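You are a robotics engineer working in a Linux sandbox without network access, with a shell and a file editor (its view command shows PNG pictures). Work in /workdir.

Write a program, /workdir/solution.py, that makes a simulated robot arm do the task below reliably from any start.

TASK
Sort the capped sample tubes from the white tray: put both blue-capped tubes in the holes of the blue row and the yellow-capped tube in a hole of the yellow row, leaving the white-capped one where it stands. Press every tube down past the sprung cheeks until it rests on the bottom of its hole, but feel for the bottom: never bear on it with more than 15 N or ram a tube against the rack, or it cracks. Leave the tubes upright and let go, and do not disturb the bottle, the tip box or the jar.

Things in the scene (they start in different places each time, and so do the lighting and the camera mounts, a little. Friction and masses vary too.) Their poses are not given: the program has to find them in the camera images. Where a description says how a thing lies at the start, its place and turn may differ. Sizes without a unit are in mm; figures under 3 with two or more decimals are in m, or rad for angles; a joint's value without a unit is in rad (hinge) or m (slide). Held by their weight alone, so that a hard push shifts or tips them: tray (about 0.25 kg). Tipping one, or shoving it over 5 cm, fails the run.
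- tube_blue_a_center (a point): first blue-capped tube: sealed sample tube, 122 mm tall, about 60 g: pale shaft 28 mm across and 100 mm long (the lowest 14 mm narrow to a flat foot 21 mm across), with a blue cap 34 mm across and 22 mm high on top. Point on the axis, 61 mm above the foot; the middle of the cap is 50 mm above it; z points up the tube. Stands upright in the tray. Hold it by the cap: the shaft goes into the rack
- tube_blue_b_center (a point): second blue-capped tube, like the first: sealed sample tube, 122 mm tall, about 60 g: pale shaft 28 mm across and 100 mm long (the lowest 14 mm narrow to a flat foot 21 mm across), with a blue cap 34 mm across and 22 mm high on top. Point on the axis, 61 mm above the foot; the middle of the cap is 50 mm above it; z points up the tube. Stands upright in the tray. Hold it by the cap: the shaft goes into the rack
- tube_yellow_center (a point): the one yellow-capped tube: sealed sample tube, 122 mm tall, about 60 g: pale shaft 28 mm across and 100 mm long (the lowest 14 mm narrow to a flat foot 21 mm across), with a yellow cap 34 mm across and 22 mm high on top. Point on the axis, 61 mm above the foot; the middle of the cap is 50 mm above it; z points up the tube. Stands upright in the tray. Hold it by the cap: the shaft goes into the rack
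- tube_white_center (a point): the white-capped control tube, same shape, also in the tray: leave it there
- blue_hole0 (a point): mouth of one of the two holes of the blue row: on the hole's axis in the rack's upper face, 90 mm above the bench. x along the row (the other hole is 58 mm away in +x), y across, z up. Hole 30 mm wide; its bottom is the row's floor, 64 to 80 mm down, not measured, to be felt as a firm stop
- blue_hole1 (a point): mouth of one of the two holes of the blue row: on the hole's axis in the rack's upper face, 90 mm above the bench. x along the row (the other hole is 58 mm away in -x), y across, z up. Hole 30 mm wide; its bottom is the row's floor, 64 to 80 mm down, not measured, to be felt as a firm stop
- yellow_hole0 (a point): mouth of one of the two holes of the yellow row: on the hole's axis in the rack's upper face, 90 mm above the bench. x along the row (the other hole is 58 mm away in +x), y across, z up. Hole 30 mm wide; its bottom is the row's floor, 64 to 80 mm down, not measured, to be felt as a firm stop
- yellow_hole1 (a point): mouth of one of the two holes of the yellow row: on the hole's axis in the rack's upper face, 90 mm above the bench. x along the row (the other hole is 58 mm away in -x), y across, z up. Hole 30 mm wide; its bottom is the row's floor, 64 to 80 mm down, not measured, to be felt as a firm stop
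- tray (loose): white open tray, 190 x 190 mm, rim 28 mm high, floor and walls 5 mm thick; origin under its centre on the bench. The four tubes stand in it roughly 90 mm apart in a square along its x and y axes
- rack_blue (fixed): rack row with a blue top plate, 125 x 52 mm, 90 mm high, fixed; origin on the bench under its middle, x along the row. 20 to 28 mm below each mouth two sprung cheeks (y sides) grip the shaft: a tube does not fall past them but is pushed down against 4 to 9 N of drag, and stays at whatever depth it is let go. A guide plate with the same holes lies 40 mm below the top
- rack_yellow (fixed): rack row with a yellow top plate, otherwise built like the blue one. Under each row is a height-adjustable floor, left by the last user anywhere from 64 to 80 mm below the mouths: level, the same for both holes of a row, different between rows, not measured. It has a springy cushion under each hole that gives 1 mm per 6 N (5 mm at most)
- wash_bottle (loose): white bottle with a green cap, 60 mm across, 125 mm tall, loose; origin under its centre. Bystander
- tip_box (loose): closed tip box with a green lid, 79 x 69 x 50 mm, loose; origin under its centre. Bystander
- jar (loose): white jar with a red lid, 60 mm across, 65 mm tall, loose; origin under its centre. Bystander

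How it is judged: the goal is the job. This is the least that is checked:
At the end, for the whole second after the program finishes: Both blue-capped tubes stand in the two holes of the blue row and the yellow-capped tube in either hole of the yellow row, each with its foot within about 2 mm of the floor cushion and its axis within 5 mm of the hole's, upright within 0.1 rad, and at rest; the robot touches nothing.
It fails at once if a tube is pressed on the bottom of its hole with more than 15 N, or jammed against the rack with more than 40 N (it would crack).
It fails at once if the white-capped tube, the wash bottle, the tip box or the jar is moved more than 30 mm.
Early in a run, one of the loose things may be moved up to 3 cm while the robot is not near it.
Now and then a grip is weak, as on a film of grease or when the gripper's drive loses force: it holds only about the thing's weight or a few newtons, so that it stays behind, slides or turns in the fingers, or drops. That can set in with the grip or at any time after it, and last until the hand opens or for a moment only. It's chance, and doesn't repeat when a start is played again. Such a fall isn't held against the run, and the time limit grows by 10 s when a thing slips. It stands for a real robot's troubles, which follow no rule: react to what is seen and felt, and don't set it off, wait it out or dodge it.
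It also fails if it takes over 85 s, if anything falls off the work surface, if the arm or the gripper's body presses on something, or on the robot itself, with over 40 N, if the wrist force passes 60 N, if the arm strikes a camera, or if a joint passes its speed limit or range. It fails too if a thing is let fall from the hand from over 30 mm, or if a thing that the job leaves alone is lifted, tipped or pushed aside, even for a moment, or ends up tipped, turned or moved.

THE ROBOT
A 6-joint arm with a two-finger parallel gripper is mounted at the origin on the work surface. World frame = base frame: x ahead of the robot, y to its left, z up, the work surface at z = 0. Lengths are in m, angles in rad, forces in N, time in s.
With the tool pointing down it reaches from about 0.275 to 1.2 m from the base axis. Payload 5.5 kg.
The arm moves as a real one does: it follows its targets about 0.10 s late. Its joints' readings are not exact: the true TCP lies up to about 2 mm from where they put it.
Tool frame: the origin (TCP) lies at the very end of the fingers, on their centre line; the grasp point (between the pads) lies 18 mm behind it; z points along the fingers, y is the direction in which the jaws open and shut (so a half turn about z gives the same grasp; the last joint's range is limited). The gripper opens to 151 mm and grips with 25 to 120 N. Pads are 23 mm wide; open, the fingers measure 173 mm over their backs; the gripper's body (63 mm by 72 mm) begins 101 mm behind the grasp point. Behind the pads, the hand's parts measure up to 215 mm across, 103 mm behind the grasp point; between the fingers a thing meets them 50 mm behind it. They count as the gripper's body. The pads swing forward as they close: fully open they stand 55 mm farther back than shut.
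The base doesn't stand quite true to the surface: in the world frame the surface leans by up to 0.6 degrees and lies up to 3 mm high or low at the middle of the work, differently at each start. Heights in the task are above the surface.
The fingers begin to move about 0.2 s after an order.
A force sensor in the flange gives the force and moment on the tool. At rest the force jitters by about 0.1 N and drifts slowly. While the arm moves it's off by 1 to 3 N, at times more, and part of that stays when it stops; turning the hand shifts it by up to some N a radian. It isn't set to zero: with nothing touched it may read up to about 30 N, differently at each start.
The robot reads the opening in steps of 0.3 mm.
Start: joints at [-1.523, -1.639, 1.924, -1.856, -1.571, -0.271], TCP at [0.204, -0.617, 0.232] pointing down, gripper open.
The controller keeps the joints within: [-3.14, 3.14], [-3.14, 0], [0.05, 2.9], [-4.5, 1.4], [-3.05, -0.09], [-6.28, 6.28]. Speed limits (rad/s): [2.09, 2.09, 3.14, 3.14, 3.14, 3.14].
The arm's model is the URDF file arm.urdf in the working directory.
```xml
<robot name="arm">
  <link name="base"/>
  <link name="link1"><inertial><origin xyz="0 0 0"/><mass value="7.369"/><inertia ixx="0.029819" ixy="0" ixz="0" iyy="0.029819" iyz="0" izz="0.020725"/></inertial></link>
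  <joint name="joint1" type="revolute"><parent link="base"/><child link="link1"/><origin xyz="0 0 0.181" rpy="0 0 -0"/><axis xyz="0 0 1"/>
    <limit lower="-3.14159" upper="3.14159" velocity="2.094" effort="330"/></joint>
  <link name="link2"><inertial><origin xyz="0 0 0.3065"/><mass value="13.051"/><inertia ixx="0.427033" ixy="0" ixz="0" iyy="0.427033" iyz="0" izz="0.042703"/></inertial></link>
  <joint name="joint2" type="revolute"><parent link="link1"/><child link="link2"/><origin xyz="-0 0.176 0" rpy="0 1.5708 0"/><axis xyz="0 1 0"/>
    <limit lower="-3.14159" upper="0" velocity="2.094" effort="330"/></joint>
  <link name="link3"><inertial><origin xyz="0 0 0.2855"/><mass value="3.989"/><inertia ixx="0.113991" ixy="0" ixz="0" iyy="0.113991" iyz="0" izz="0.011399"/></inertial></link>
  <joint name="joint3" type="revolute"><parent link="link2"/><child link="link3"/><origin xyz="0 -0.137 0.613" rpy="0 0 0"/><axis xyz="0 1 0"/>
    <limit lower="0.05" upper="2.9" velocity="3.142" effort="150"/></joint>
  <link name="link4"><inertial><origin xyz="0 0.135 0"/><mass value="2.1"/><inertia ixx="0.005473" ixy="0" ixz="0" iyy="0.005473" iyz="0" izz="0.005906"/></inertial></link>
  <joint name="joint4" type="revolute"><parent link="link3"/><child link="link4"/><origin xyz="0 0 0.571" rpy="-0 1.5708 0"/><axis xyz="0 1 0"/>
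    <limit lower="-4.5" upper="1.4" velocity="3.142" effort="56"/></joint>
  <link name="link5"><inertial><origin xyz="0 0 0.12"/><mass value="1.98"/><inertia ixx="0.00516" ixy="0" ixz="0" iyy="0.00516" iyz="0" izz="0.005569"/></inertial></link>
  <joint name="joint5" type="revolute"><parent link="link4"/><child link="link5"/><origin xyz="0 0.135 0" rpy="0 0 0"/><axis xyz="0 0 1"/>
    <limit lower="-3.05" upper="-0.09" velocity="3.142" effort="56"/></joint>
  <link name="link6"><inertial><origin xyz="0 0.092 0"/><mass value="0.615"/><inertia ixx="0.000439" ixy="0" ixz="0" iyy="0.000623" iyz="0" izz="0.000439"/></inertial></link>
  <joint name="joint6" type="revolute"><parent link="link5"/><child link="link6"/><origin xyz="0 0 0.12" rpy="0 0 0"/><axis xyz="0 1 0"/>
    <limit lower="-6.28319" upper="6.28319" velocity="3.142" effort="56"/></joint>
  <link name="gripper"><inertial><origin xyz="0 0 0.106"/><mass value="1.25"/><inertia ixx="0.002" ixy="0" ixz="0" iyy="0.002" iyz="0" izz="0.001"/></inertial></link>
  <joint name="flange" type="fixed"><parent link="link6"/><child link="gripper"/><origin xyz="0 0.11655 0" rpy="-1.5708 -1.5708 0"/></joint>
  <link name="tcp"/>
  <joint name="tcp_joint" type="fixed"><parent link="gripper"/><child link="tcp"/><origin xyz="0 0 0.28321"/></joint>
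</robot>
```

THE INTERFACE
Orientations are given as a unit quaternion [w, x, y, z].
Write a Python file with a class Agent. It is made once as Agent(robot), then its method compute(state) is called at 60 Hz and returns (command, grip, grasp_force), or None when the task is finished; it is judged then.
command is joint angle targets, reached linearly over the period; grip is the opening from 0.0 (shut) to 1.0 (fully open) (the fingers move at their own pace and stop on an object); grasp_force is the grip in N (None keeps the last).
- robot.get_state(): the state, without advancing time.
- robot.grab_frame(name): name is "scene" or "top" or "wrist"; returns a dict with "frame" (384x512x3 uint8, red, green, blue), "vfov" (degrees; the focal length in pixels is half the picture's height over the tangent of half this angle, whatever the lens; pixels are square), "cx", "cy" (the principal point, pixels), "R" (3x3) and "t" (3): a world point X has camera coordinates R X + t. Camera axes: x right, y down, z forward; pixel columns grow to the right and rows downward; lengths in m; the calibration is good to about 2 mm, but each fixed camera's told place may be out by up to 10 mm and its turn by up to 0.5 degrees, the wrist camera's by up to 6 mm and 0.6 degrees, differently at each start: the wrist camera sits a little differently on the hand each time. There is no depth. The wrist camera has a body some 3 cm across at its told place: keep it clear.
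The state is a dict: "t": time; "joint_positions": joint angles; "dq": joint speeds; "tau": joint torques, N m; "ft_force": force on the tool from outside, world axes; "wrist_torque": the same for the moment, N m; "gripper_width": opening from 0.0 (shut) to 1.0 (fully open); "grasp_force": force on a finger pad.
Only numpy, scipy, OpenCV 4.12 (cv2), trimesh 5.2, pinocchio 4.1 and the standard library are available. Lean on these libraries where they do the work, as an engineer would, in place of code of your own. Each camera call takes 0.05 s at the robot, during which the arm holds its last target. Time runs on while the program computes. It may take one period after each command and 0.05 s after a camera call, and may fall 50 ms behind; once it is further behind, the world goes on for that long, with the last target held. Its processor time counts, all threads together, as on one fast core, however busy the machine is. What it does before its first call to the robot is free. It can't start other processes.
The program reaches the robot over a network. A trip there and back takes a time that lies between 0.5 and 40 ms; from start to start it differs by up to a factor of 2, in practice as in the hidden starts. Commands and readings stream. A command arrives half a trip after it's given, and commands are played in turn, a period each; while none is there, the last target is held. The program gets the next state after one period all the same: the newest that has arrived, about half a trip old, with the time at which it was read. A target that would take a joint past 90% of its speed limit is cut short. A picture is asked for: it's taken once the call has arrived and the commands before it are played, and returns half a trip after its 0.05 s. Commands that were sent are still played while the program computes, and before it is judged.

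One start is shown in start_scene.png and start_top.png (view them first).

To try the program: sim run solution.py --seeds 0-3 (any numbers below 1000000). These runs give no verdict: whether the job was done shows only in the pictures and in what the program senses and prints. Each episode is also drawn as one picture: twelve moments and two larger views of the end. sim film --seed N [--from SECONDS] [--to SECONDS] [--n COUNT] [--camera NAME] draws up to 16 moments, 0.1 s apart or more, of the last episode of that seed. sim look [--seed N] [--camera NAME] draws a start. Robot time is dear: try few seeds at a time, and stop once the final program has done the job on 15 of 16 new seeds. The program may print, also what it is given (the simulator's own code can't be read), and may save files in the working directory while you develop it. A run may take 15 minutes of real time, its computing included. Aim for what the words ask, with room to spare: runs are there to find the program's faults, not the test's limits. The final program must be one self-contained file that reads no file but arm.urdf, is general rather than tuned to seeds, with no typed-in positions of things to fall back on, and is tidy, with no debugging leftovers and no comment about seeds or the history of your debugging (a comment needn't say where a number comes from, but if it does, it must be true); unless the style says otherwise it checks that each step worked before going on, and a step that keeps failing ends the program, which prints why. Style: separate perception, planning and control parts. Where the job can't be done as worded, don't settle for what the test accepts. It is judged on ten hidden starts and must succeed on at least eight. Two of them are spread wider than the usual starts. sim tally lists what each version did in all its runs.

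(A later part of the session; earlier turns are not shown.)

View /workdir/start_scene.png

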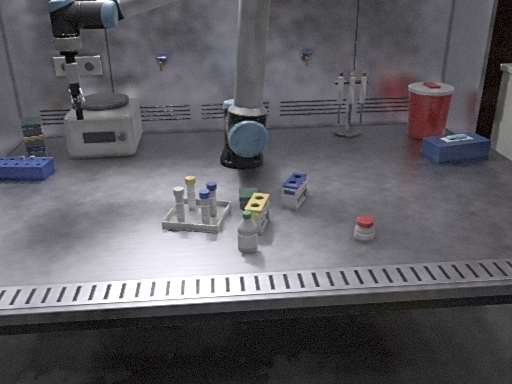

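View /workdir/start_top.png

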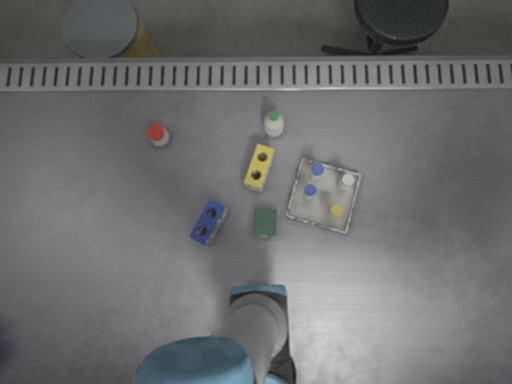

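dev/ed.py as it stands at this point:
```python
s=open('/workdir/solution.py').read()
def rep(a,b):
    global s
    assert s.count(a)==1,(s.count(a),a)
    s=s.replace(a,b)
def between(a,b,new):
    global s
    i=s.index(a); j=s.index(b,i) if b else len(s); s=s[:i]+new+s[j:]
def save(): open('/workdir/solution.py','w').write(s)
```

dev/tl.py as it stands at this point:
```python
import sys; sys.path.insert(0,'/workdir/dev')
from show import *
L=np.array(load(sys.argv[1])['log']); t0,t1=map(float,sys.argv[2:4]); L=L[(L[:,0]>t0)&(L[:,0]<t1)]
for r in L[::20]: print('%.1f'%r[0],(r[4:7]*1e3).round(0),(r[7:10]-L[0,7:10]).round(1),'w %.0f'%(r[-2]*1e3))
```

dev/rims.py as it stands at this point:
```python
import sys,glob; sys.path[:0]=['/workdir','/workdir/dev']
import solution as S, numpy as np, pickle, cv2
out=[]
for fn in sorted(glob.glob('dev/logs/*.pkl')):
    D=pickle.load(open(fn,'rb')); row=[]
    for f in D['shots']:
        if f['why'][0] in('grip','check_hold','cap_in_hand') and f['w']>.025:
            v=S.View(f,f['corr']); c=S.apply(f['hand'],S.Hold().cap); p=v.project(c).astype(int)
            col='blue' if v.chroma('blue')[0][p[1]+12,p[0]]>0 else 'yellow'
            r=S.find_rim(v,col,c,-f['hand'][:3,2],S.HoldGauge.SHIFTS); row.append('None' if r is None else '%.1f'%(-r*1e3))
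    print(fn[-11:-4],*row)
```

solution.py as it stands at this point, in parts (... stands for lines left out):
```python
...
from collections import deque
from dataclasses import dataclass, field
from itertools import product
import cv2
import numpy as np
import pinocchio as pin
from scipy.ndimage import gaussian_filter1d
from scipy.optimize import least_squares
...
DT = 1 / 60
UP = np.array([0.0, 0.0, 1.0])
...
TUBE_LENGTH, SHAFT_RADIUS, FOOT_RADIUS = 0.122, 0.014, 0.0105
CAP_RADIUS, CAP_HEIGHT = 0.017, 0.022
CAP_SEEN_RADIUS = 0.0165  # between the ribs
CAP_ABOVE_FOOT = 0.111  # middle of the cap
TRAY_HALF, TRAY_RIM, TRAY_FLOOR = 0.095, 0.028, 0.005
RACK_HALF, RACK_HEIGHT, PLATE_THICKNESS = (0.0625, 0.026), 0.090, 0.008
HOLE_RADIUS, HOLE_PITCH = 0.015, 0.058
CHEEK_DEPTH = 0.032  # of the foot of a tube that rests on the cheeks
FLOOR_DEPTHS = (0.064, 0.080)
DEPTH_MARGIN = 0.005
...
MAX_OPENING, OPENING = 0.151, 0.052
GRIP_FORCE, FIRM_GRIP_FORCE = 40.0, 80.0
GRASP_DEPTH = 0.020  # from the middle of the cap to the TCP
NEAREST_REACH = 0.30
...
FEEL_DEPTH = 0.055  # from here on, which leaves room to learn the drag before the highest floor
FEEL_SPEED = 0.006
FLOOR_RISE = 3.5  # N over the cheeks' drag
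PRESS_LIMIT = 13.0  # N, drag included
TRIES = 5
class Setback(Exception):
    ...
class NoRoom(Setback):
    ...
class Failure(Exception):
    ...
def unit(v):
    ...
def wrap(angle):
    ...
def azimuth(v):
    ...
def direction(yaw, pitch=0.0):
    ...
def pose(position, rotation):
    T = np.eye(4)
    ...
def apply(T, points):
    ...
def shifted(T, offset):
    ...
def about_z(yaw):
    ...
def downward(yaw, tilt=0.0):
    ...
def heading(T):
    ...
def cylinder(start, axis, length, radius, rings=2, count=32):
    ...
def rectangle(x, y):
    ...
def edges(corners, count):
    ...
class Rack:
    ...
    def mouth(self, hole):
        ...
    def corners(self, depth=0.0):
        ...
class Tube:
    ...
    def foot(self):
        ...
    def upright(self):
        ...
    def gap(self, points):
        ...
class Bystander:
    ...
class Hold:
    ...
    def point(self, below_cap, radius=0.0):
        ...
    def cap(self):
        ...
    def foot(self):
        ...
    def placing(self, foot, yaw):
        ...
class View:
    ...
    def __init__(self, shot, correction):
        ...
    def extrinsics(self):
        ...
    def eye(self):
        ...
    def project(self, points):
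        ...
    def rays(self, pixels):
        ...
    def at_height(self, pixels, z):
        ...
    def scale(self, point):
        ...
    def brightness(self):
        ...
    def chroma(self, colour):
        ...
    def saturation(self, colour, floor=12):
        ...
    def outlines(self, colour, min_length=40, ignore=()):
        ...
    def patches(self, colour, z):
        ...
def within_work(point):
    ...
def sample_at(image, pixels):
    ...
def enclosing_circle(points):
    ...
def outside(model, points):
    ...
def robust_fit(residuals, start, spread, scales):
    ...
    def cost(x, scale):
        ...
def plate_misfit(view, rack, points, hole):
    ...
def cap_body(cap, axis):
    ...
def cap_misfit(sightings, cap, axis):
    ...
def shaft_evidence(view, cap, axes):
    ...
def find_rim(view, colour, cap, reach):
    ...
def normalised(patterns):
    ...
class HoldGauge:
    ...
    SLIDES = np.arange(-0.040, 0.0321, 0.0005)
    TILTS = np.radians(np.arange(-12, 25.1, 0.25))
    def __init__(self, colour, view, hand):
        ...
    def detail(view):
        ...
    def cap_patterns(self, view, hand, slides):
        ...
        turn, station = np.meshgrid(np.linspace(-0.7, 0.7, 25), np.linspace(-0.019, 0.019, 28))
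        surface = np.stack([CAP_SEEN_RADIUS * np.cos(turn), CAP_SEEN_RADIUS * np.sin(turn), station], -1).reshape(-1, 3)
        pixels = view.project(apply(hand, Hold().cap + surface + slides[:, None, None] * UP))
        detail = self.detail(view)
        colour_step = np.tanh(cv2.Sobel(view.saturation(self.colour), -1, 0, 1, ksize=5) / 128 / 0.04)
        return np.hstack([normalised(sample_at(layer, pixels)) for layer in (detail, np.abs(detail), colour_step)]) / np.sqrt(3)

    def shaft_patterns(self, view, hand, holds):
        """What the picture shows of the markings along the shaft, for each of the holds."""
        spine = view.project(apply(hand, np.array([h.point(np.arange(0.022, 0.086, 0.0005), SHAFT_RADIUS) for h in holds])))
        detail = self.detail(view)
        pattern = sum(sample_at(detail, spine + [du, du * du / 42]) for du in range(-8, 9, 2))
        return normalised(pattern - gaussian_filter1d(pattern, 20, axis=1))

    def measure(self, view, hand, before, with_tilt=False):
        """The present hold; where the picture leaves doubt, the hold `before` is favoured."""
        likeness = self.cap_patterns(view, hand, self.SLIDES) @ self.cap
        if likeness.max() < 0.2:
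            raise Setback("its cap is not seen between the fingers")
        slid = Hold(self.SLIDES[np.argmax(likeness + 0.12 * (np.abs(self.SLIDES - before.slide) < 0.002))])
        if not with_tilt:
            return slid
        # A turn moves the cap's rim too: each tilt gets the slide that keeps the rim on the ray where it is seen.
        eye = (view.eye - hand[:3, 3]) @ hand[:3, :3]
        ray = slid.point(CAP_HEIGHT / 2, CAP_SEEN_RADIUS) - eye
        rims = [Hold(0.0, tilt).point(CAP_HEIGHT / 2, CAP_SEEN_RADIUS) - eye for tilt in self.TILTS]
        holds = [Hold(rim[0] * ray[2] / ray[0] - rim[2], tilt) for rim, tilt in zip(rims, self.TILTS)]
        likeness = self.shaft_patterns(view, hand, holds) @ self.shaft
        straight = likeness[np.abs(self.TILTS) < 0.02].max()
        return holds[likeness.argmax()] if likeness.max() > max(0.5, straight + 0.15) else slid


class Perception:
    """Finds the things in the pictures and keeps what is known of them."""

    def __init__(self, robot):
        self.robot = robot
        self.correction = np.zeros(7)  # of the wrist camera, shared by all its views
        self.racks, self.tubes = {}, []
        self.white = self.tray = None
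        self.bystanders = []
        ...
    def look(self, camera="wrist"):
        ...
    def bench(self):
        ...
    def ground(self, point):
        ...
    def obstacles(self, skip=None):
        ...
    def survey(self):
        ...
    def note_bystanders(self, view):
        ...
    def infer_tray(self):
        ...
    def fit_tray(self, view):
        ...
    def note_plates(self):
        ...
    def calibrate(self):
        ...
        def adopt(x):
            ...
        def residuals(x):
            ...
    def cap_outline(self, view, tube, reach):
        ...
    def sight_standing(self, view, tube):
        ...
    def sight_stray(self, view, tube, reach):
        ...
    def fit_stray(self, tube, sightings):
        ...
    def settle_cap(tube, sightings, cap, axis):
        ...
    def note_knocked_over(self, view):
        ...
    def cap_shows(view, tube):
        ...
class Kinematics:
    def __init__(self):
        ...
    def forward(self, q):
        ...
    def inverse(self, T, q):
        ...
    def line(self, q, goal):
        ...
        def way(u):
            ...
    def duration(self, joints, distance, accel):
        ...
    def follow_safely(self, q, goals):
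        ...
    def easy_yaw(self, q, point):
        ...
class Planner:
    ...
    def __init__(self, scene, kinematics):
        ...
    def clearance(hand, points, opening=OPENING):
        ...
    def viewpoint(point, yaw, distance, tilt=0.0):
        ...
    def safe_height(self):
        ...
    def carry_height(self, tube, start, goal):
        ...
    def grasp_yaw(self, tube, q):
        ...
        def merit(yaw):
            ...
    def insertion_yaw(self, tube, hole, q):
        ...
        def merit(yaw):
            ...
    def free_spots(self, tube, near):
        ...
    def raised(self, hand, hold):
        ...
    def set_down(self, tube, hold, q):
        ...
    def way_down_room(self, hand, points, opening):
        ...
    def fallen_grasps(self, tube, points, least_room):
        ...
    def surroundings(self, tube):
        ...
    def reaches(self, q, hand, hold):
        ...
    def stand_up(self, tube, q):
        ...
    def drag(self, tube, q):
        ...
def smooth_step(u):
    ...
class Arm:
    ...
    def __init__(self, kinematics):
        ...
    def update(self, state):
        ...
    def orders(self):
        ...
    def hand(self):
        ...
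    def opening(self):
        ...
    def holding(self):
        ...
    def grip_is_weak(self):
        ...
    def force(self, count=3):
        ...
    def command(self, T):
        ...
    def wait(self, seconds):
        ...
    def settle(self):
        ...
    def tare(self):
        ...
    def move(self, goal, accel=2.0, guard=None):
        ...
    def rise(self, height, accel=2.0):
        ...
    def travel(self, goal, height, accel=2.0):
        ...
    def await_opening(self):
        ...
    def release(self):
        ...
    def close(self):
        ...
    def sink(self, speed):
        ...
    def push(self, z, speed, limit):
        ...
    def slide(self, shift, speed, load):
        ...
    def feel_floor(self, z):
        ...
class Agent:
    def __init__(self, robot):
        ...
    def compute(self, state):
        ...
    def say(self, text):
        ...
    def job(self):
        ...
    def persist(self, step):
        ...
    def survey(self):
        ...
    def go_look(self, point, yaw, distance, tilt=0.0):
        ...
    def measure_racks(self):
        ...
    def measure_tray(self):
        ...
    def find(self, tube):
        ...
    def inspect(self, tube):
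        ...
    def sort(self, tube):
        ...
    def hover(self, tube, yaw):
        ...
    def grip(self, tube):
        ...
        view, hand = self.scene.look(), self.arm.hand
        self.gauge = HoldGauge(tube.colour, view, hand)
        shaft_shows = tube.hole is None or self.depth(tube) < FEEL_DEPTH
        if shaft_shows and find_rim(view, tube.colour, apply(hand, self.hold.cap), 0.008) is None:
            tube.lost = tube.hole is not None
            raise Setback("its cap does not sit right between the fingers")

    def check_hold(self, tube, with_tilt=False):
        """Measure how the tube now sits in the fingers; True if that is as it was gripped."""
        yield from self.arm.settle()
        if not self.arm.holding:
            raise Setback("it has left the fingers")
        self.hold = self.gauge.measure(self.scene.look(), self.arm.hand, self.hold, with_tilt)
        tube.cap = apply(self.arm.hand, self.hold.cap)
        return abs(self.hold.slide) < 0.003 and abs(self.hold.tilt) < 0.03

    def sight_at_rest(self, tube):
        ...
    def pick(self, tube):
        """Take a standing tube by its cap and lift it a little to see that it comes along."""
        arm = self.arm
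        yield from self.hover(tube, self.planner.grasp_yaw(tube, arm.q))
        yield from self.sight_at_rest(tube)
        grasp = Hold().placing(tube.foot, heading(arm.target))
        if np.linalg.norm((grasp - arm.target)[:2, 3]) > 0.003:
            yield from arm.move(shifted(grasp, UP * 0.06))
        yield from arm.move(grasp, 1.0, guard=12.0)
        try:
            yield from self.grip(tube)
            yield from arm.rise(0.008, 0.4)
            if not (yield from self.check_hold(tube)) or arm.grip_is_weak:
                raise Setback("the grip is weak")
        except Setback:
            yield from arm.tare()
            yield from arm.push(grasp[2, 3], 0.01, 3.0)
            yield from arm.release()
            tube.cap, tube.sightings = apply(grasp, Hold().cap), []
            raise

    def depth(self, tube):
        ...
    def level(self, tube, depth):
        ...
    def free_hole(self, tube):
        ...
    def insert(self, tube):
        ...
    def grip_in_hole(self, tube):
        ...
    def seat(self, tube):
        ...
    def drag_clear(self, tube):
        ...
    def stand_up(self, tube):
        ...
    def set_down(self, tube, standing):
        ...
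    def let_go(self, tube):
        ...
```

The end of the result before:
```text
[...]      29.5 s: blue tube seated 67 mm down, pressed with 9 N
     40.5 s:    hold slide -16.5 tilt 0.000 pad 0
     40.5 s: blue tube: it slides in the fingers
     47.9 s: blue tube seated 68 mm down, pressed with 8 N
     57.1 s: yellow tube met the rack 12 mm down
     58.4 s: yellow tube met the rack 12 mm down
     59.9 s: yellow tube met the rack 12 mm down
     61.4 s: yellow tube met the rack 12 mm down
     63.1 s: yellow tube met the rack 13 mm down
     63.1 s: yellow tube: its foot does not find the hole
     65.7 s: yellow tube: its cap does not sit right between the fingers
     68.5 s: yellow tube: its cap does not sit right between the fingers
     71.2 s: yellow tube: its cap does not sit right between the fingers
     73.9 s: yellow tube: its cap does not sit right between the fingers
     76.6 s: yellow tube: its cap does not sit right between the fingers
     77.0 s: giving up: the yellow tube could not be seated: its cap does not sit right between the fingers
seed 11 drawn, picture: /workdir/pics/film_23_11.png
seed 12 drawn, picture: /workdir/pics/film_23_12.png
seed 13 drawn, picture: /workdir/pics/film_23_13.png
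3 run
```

```bash
cd /workdir; python dev/show.py 0668068 hand 33 59; cp m.png m5.png; python dev/show.py 0668326 hand 16 44; cp m.png m6.png; python dev/show.py 0668068 plot 37.6 48 46.5 58.7; cp p.png p5.png; python dev/show.py 0668326 plot 16.5 32 31 43.5
```

View /workdir/m5.png

View /workdir/p5.png

View /workdir/m6.png

View /workdir/p.png

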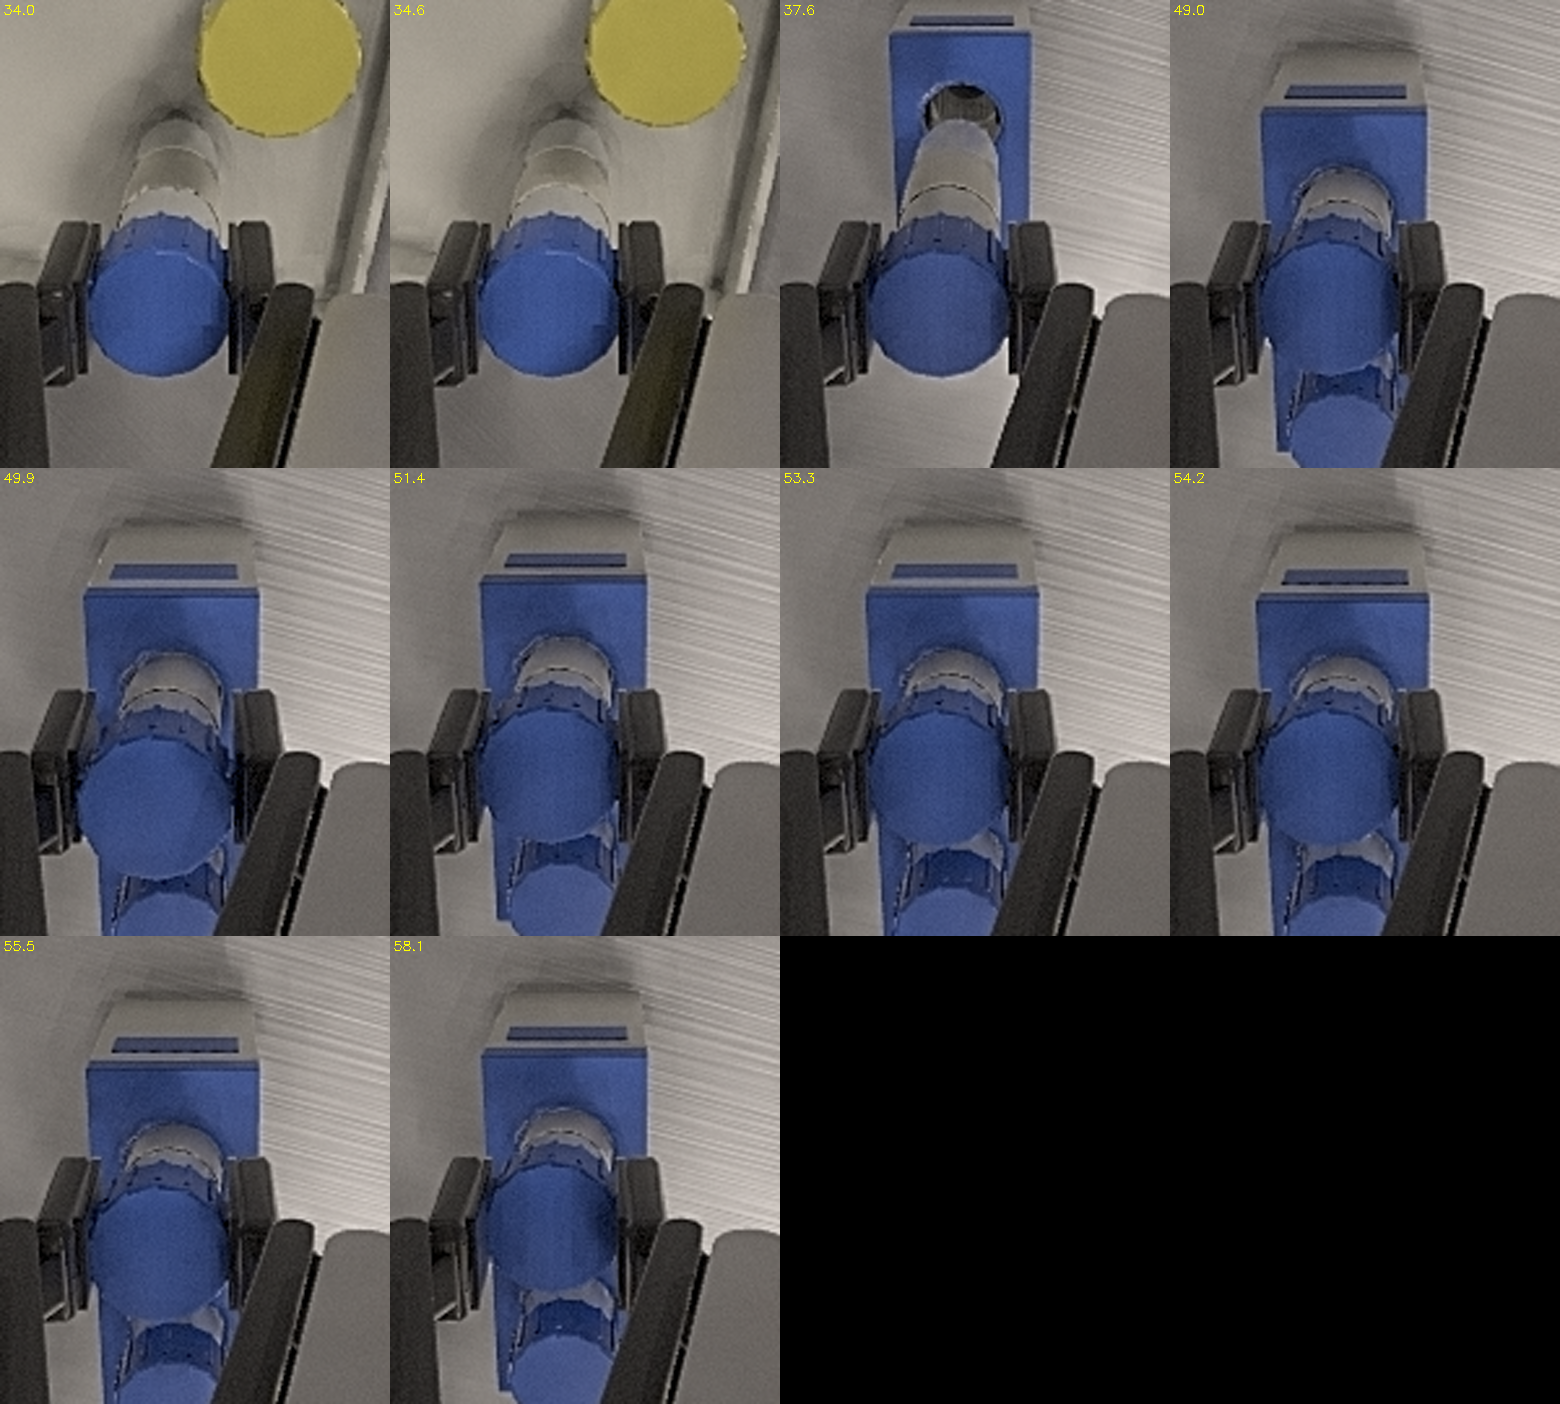

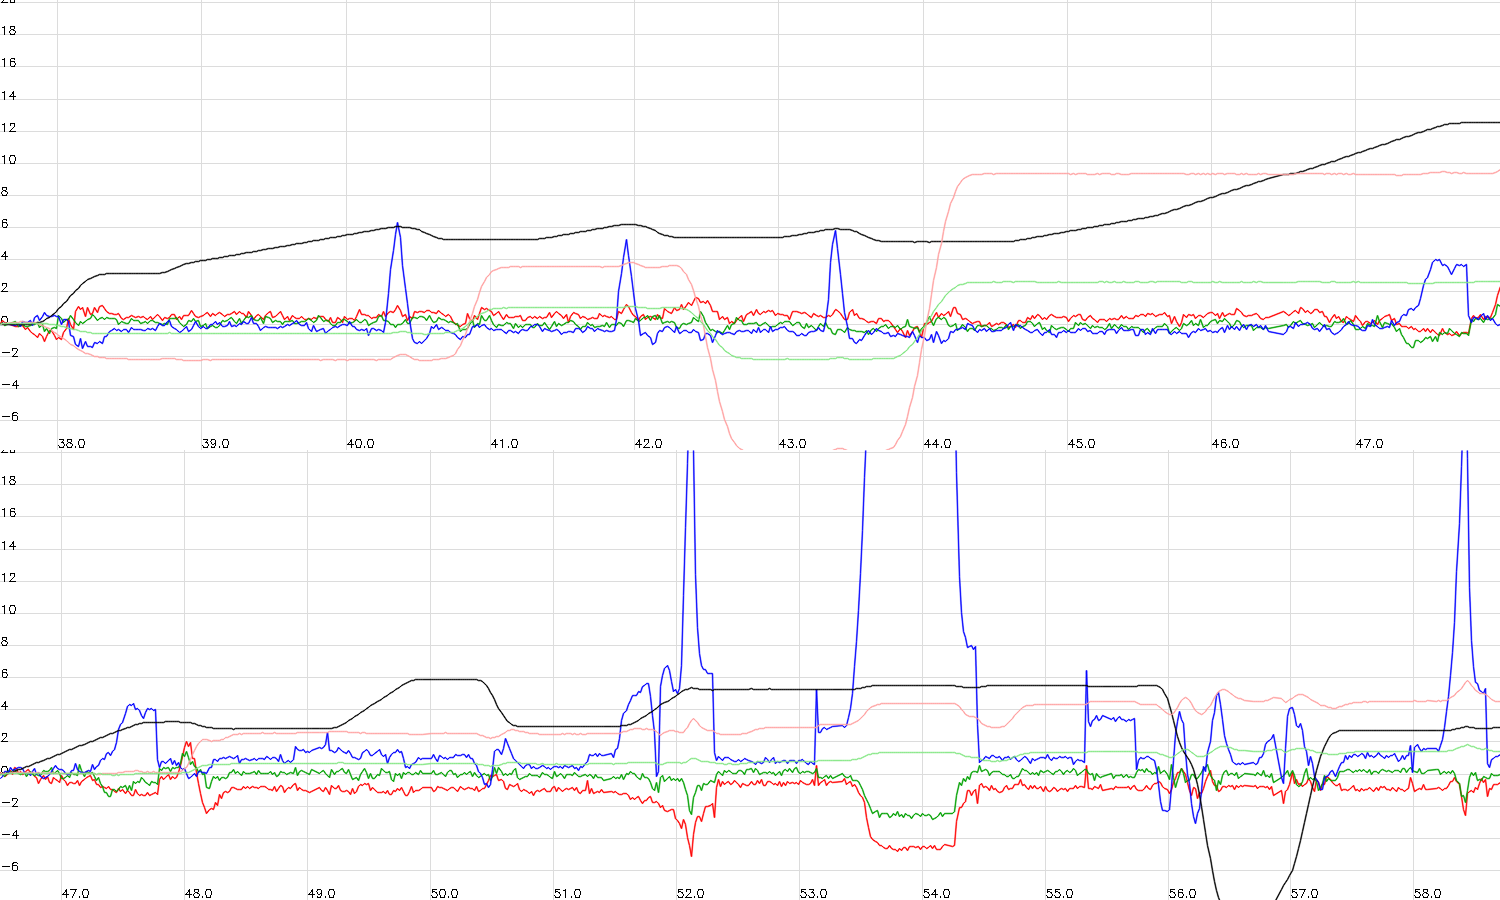

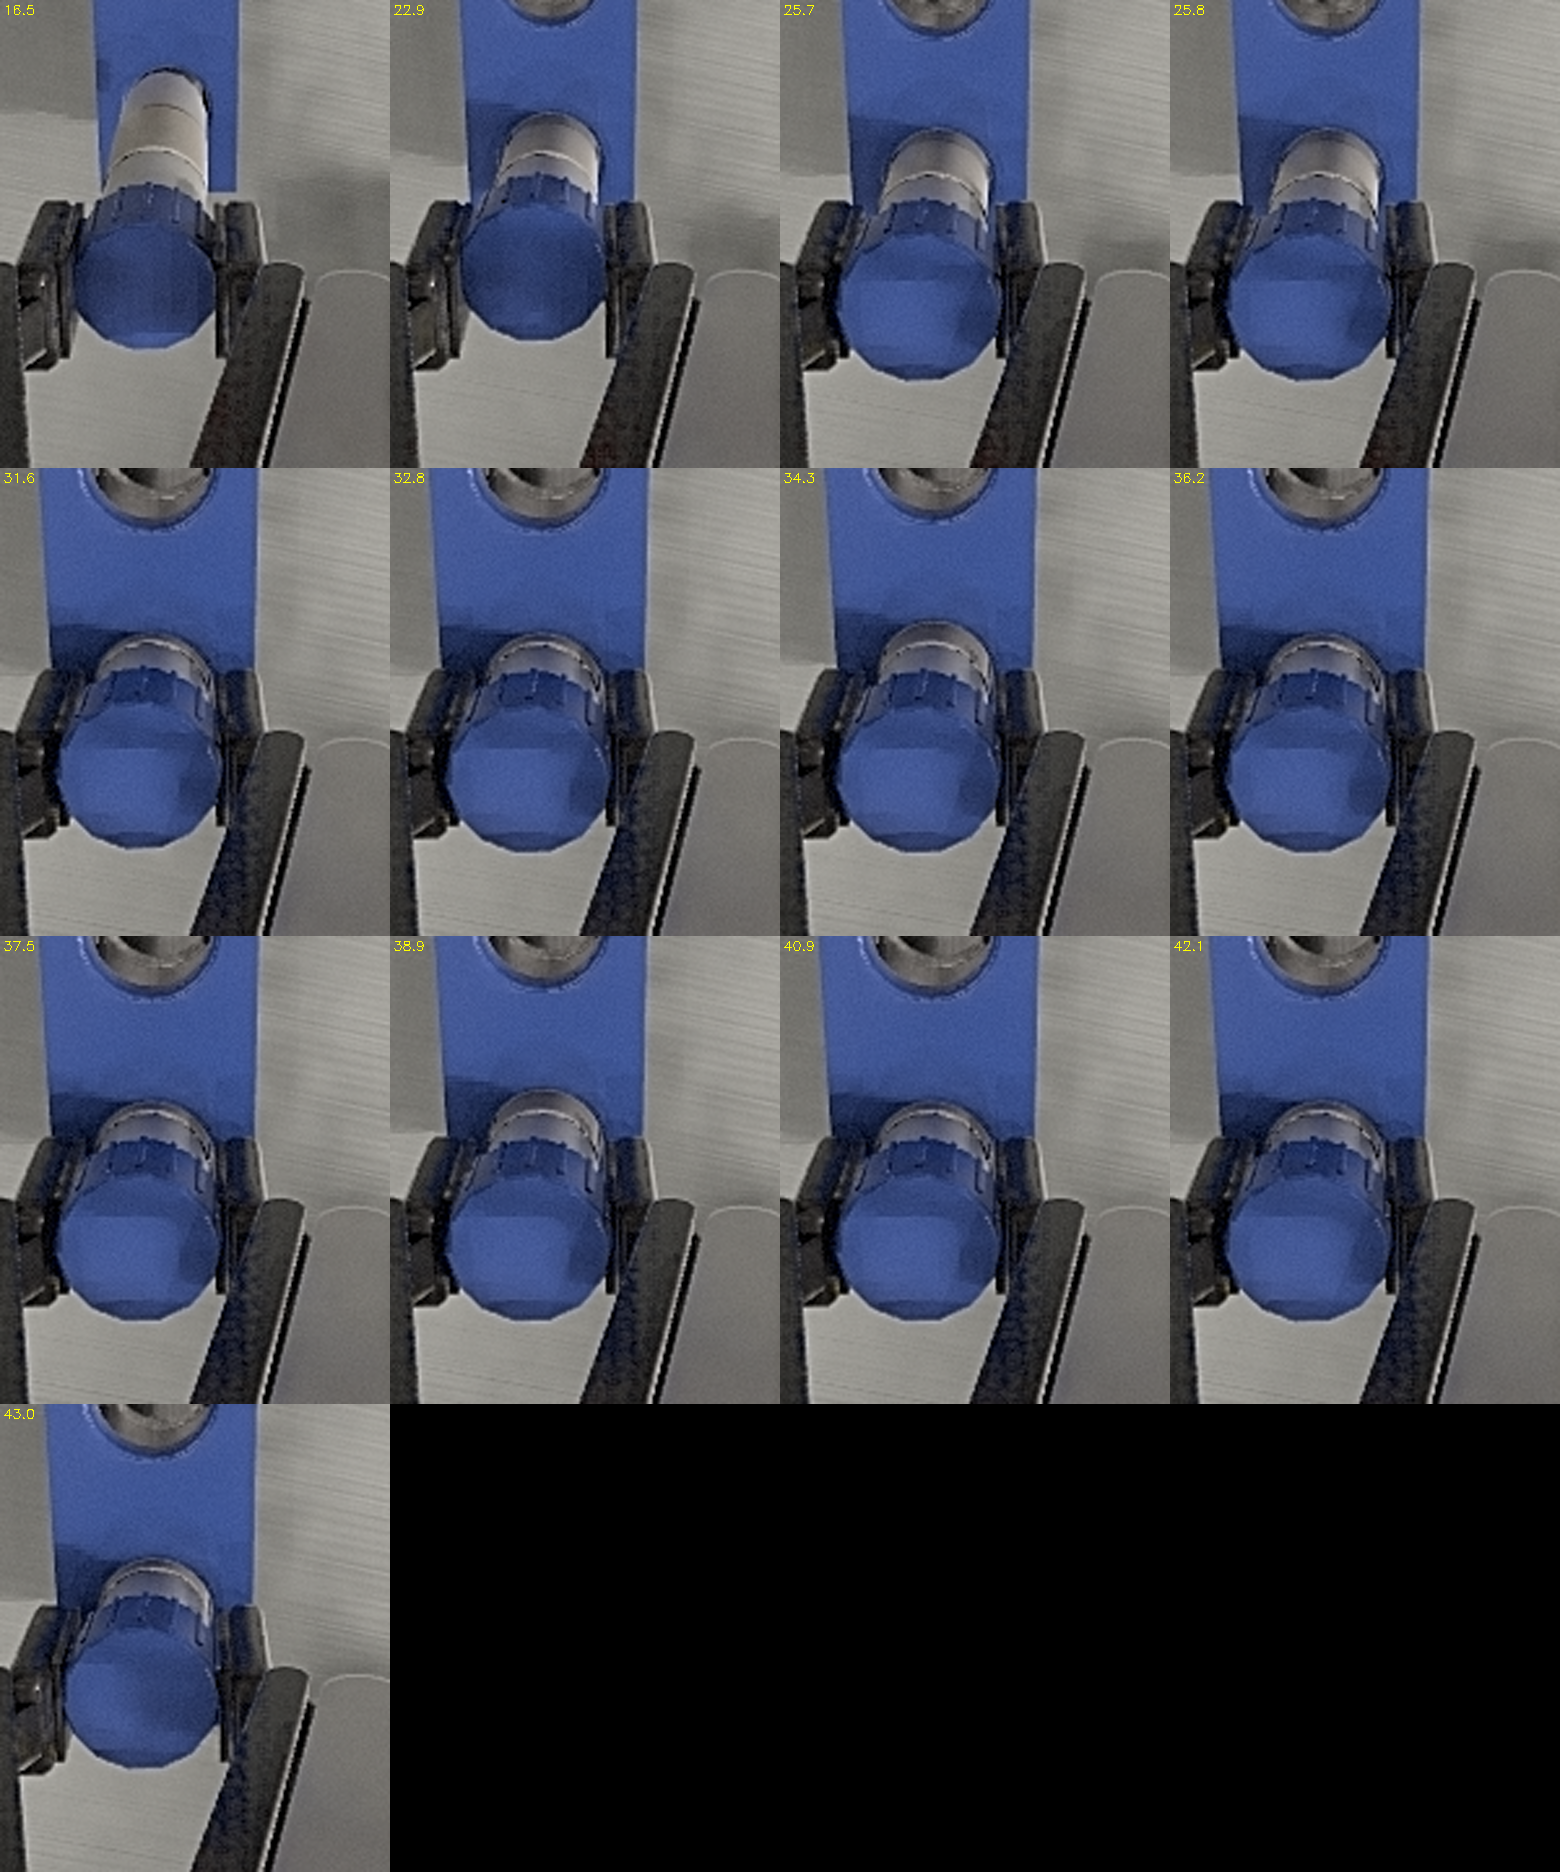

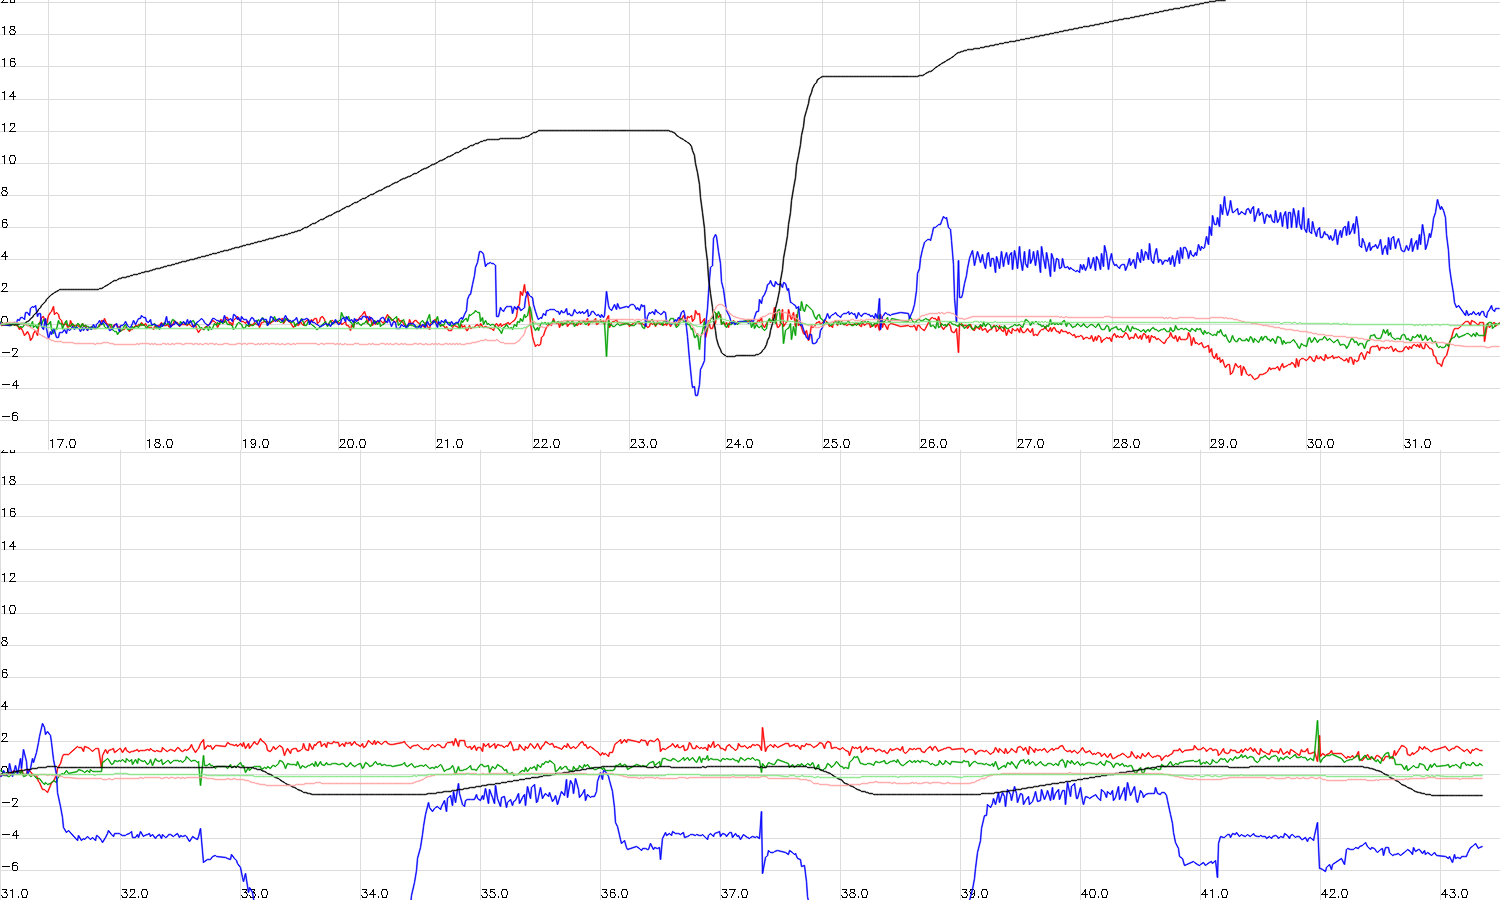

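```bash
cd /workdir; python - <<'E'
import sys; sys.path.insert(0,'dev')
from ed import *
between("    def shaft_patterns(","class Perception:",'''    def shaft_patterns(self, view, hand, holds):
        """What the picture shows of the shaft's label and end, for each of the holds."""
        spine = view.project(apply(hand, np.array([h.point(np.arange(0.022, 0.106, 0.001), SHAFT_RADIUS) for h in holds])))
        lines = cv2.GaussianBlur(np.abs(self.detail(view)), (0, 0), 0.8)  # they show light or dark, as the light falls
        tint = np.clip(view.saturation("yellow"), -0.1, 0.2)
        patterns = [sum(sample_at(layer, spine + [du, du * du / 42]) for du in range(-6, 7, 2)) for layer in (lines, tint)]
        return np.hstack([normalised(p - gaussian_filter1d(p, 10, axis=1)) for p in patterns]) / np.sqrt(2)

    def slide(self, view, hand, before):
        """How far the cap has slid; where the picture leaves doubt, the slide seen `before` is favoured."""
        likeness = self.cap_patterns(view, hand, self.SLIDES) @ self.cap
        if likeness.max() < 0.2:
            raise Setback("its cap is not seen between the fingers")
        return self.SLIDES[np.argmax(likeness + 0.12 * (np.abs(self.SLIDES - before) < 0.002))]

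    def hold(self, view, hand, slide):
        """The hold of a tube that may have turned as well as slid."""
        # A turn moves the cap's rim too: each tilt gets the slide that keeps the rim on the ray where it is seen.
        eye = (view.eye - hand[:3, 3]) @ hand[:3, :3]
        ray = Hold(slide).point(CAP_HEIGHT / 2, CAP_SEEN_RADIUS) - eye
        rims = [Hold(0.0, tilt).point(CAP_HEIGHT / 2, CAP_SEEN_RADIUS) - eye for tilt in self.TILTS]
        holds = [Hold(rim[0] * ray[2] / ray[0] - rim[2], tilt) for rim, tilt in zip(rims, self.TILTS)]
        likeness = self.shaft_patterns(view, hand, holds) @ self.shaft
        straight = likeness[np.abs(self.TILTS) < 0.02].max()
        self.dbg=(likeness.max(),np.degrees(self.TILTS[likeness.argmax()]),straight)
        return holds[likeness.argmax()] if likeness.max() > max(0.3, straight + 0.15) else Hold(slide)


''')
save()
E
cat > dev/tilts.py <<'E'
import sys,glob,time; sys.path[:0]=['/workdir','/workdir/dev']
import solution as S, numpy as np, pickle, cv2
for fn in sorted(glob.glob('dev/logs/*.pkl'))[int(sys.argv[1]):]:
    D=pickle.load(open(fn,'rb')); print('\n'+fn[-11:-4],end=''); g=None; n=0
    for f in D['shots']:
        w=f['why'][0]
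        if w in('grip','check_hold') and f['w']>.025:
            v=S.View(f,f['corr']); c=S.apply(f['hand'],S.Hold().cap); p=v.project(c).astype(int)
            if w=='grip':
                col='blue' if v.chroma('blue')[0][p[1]+12,p[0]]>0 else 'yellow'
                g=S.HoldGauge(col,v,f['hand']); n=0 if f['why'][1]=='pick' else 9
            else:
                n+=1
                if n==2:
                    sl=g.slide(v,f['hand'],0); h=g.hold(v,f['hand'],sl); print('  %s %.1f: %.2f@%.1f/%.2f%s'%(col[0],sl*1e3,*g.dbg,' TILT' if h.tilt else ''),end='')
E
OMP_NUM_THREADS=1 python dev/tilts.py 4
```

```text

9478261  b 6.0: 0.78@-0.5/0.78  b 0.5: 0.77@0.0/0.77  y 0.5: 0.78@-0.2/0.78
9478406  b 0.5: 0.85@-1.0/0.85  b 0.0: 0.82@-0.8/0.82  y 0.0: 0.65@-0.5/0.65
9480640  b 3.5: 0.76@-2.2/0.63  b 0.5: 0.70@-1.0/0.70  y -0.5: 0.84@0.2/0.84
9482482  b 0.0: 0.81@-0.8/0.81  b 0.0: 0.59@-0.5/0.59  y -0.5: 0.82@0.0/0.82
9655697
9656222
9656240  b 0.0: 0.82@-0.2/0.82  b 5.0: 0.81@-1.5/0.75  y 0.5: 0.80@-0.5/0.80
0051034
0052555
0054184
0058581
0298511  b 0.0: 0.76@-1.2/0.75  b 0.0: 0.84@0.0/0.84  y -0.5: 0.61@-0.2/0.61
0298526  b 0.0: 0.84@-0.2/0.84  b 0.5: 0.85@-1.0/0.85  y -0.5: 0.71@-0.2/0.71
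0299070  b 0.0: 0.75@0.2/0.75  b 0.0: 0.57@-0.2/0.57  y 0.0: 0.72@0.2/0.72
0300873
0668068  b 5.0: 0.82@4.8/0.03 TILT  b 0.0: 0.83@-0.2/0.83
0668326  b 5.0: 0.87@5.0/0.08 TILT
0668608  b 5.0: 0.77@5.2/0.31 TILT  b 0.0: 0.78@-1.0/0.78  y 0.5: 0.70@0.2/0.70
```

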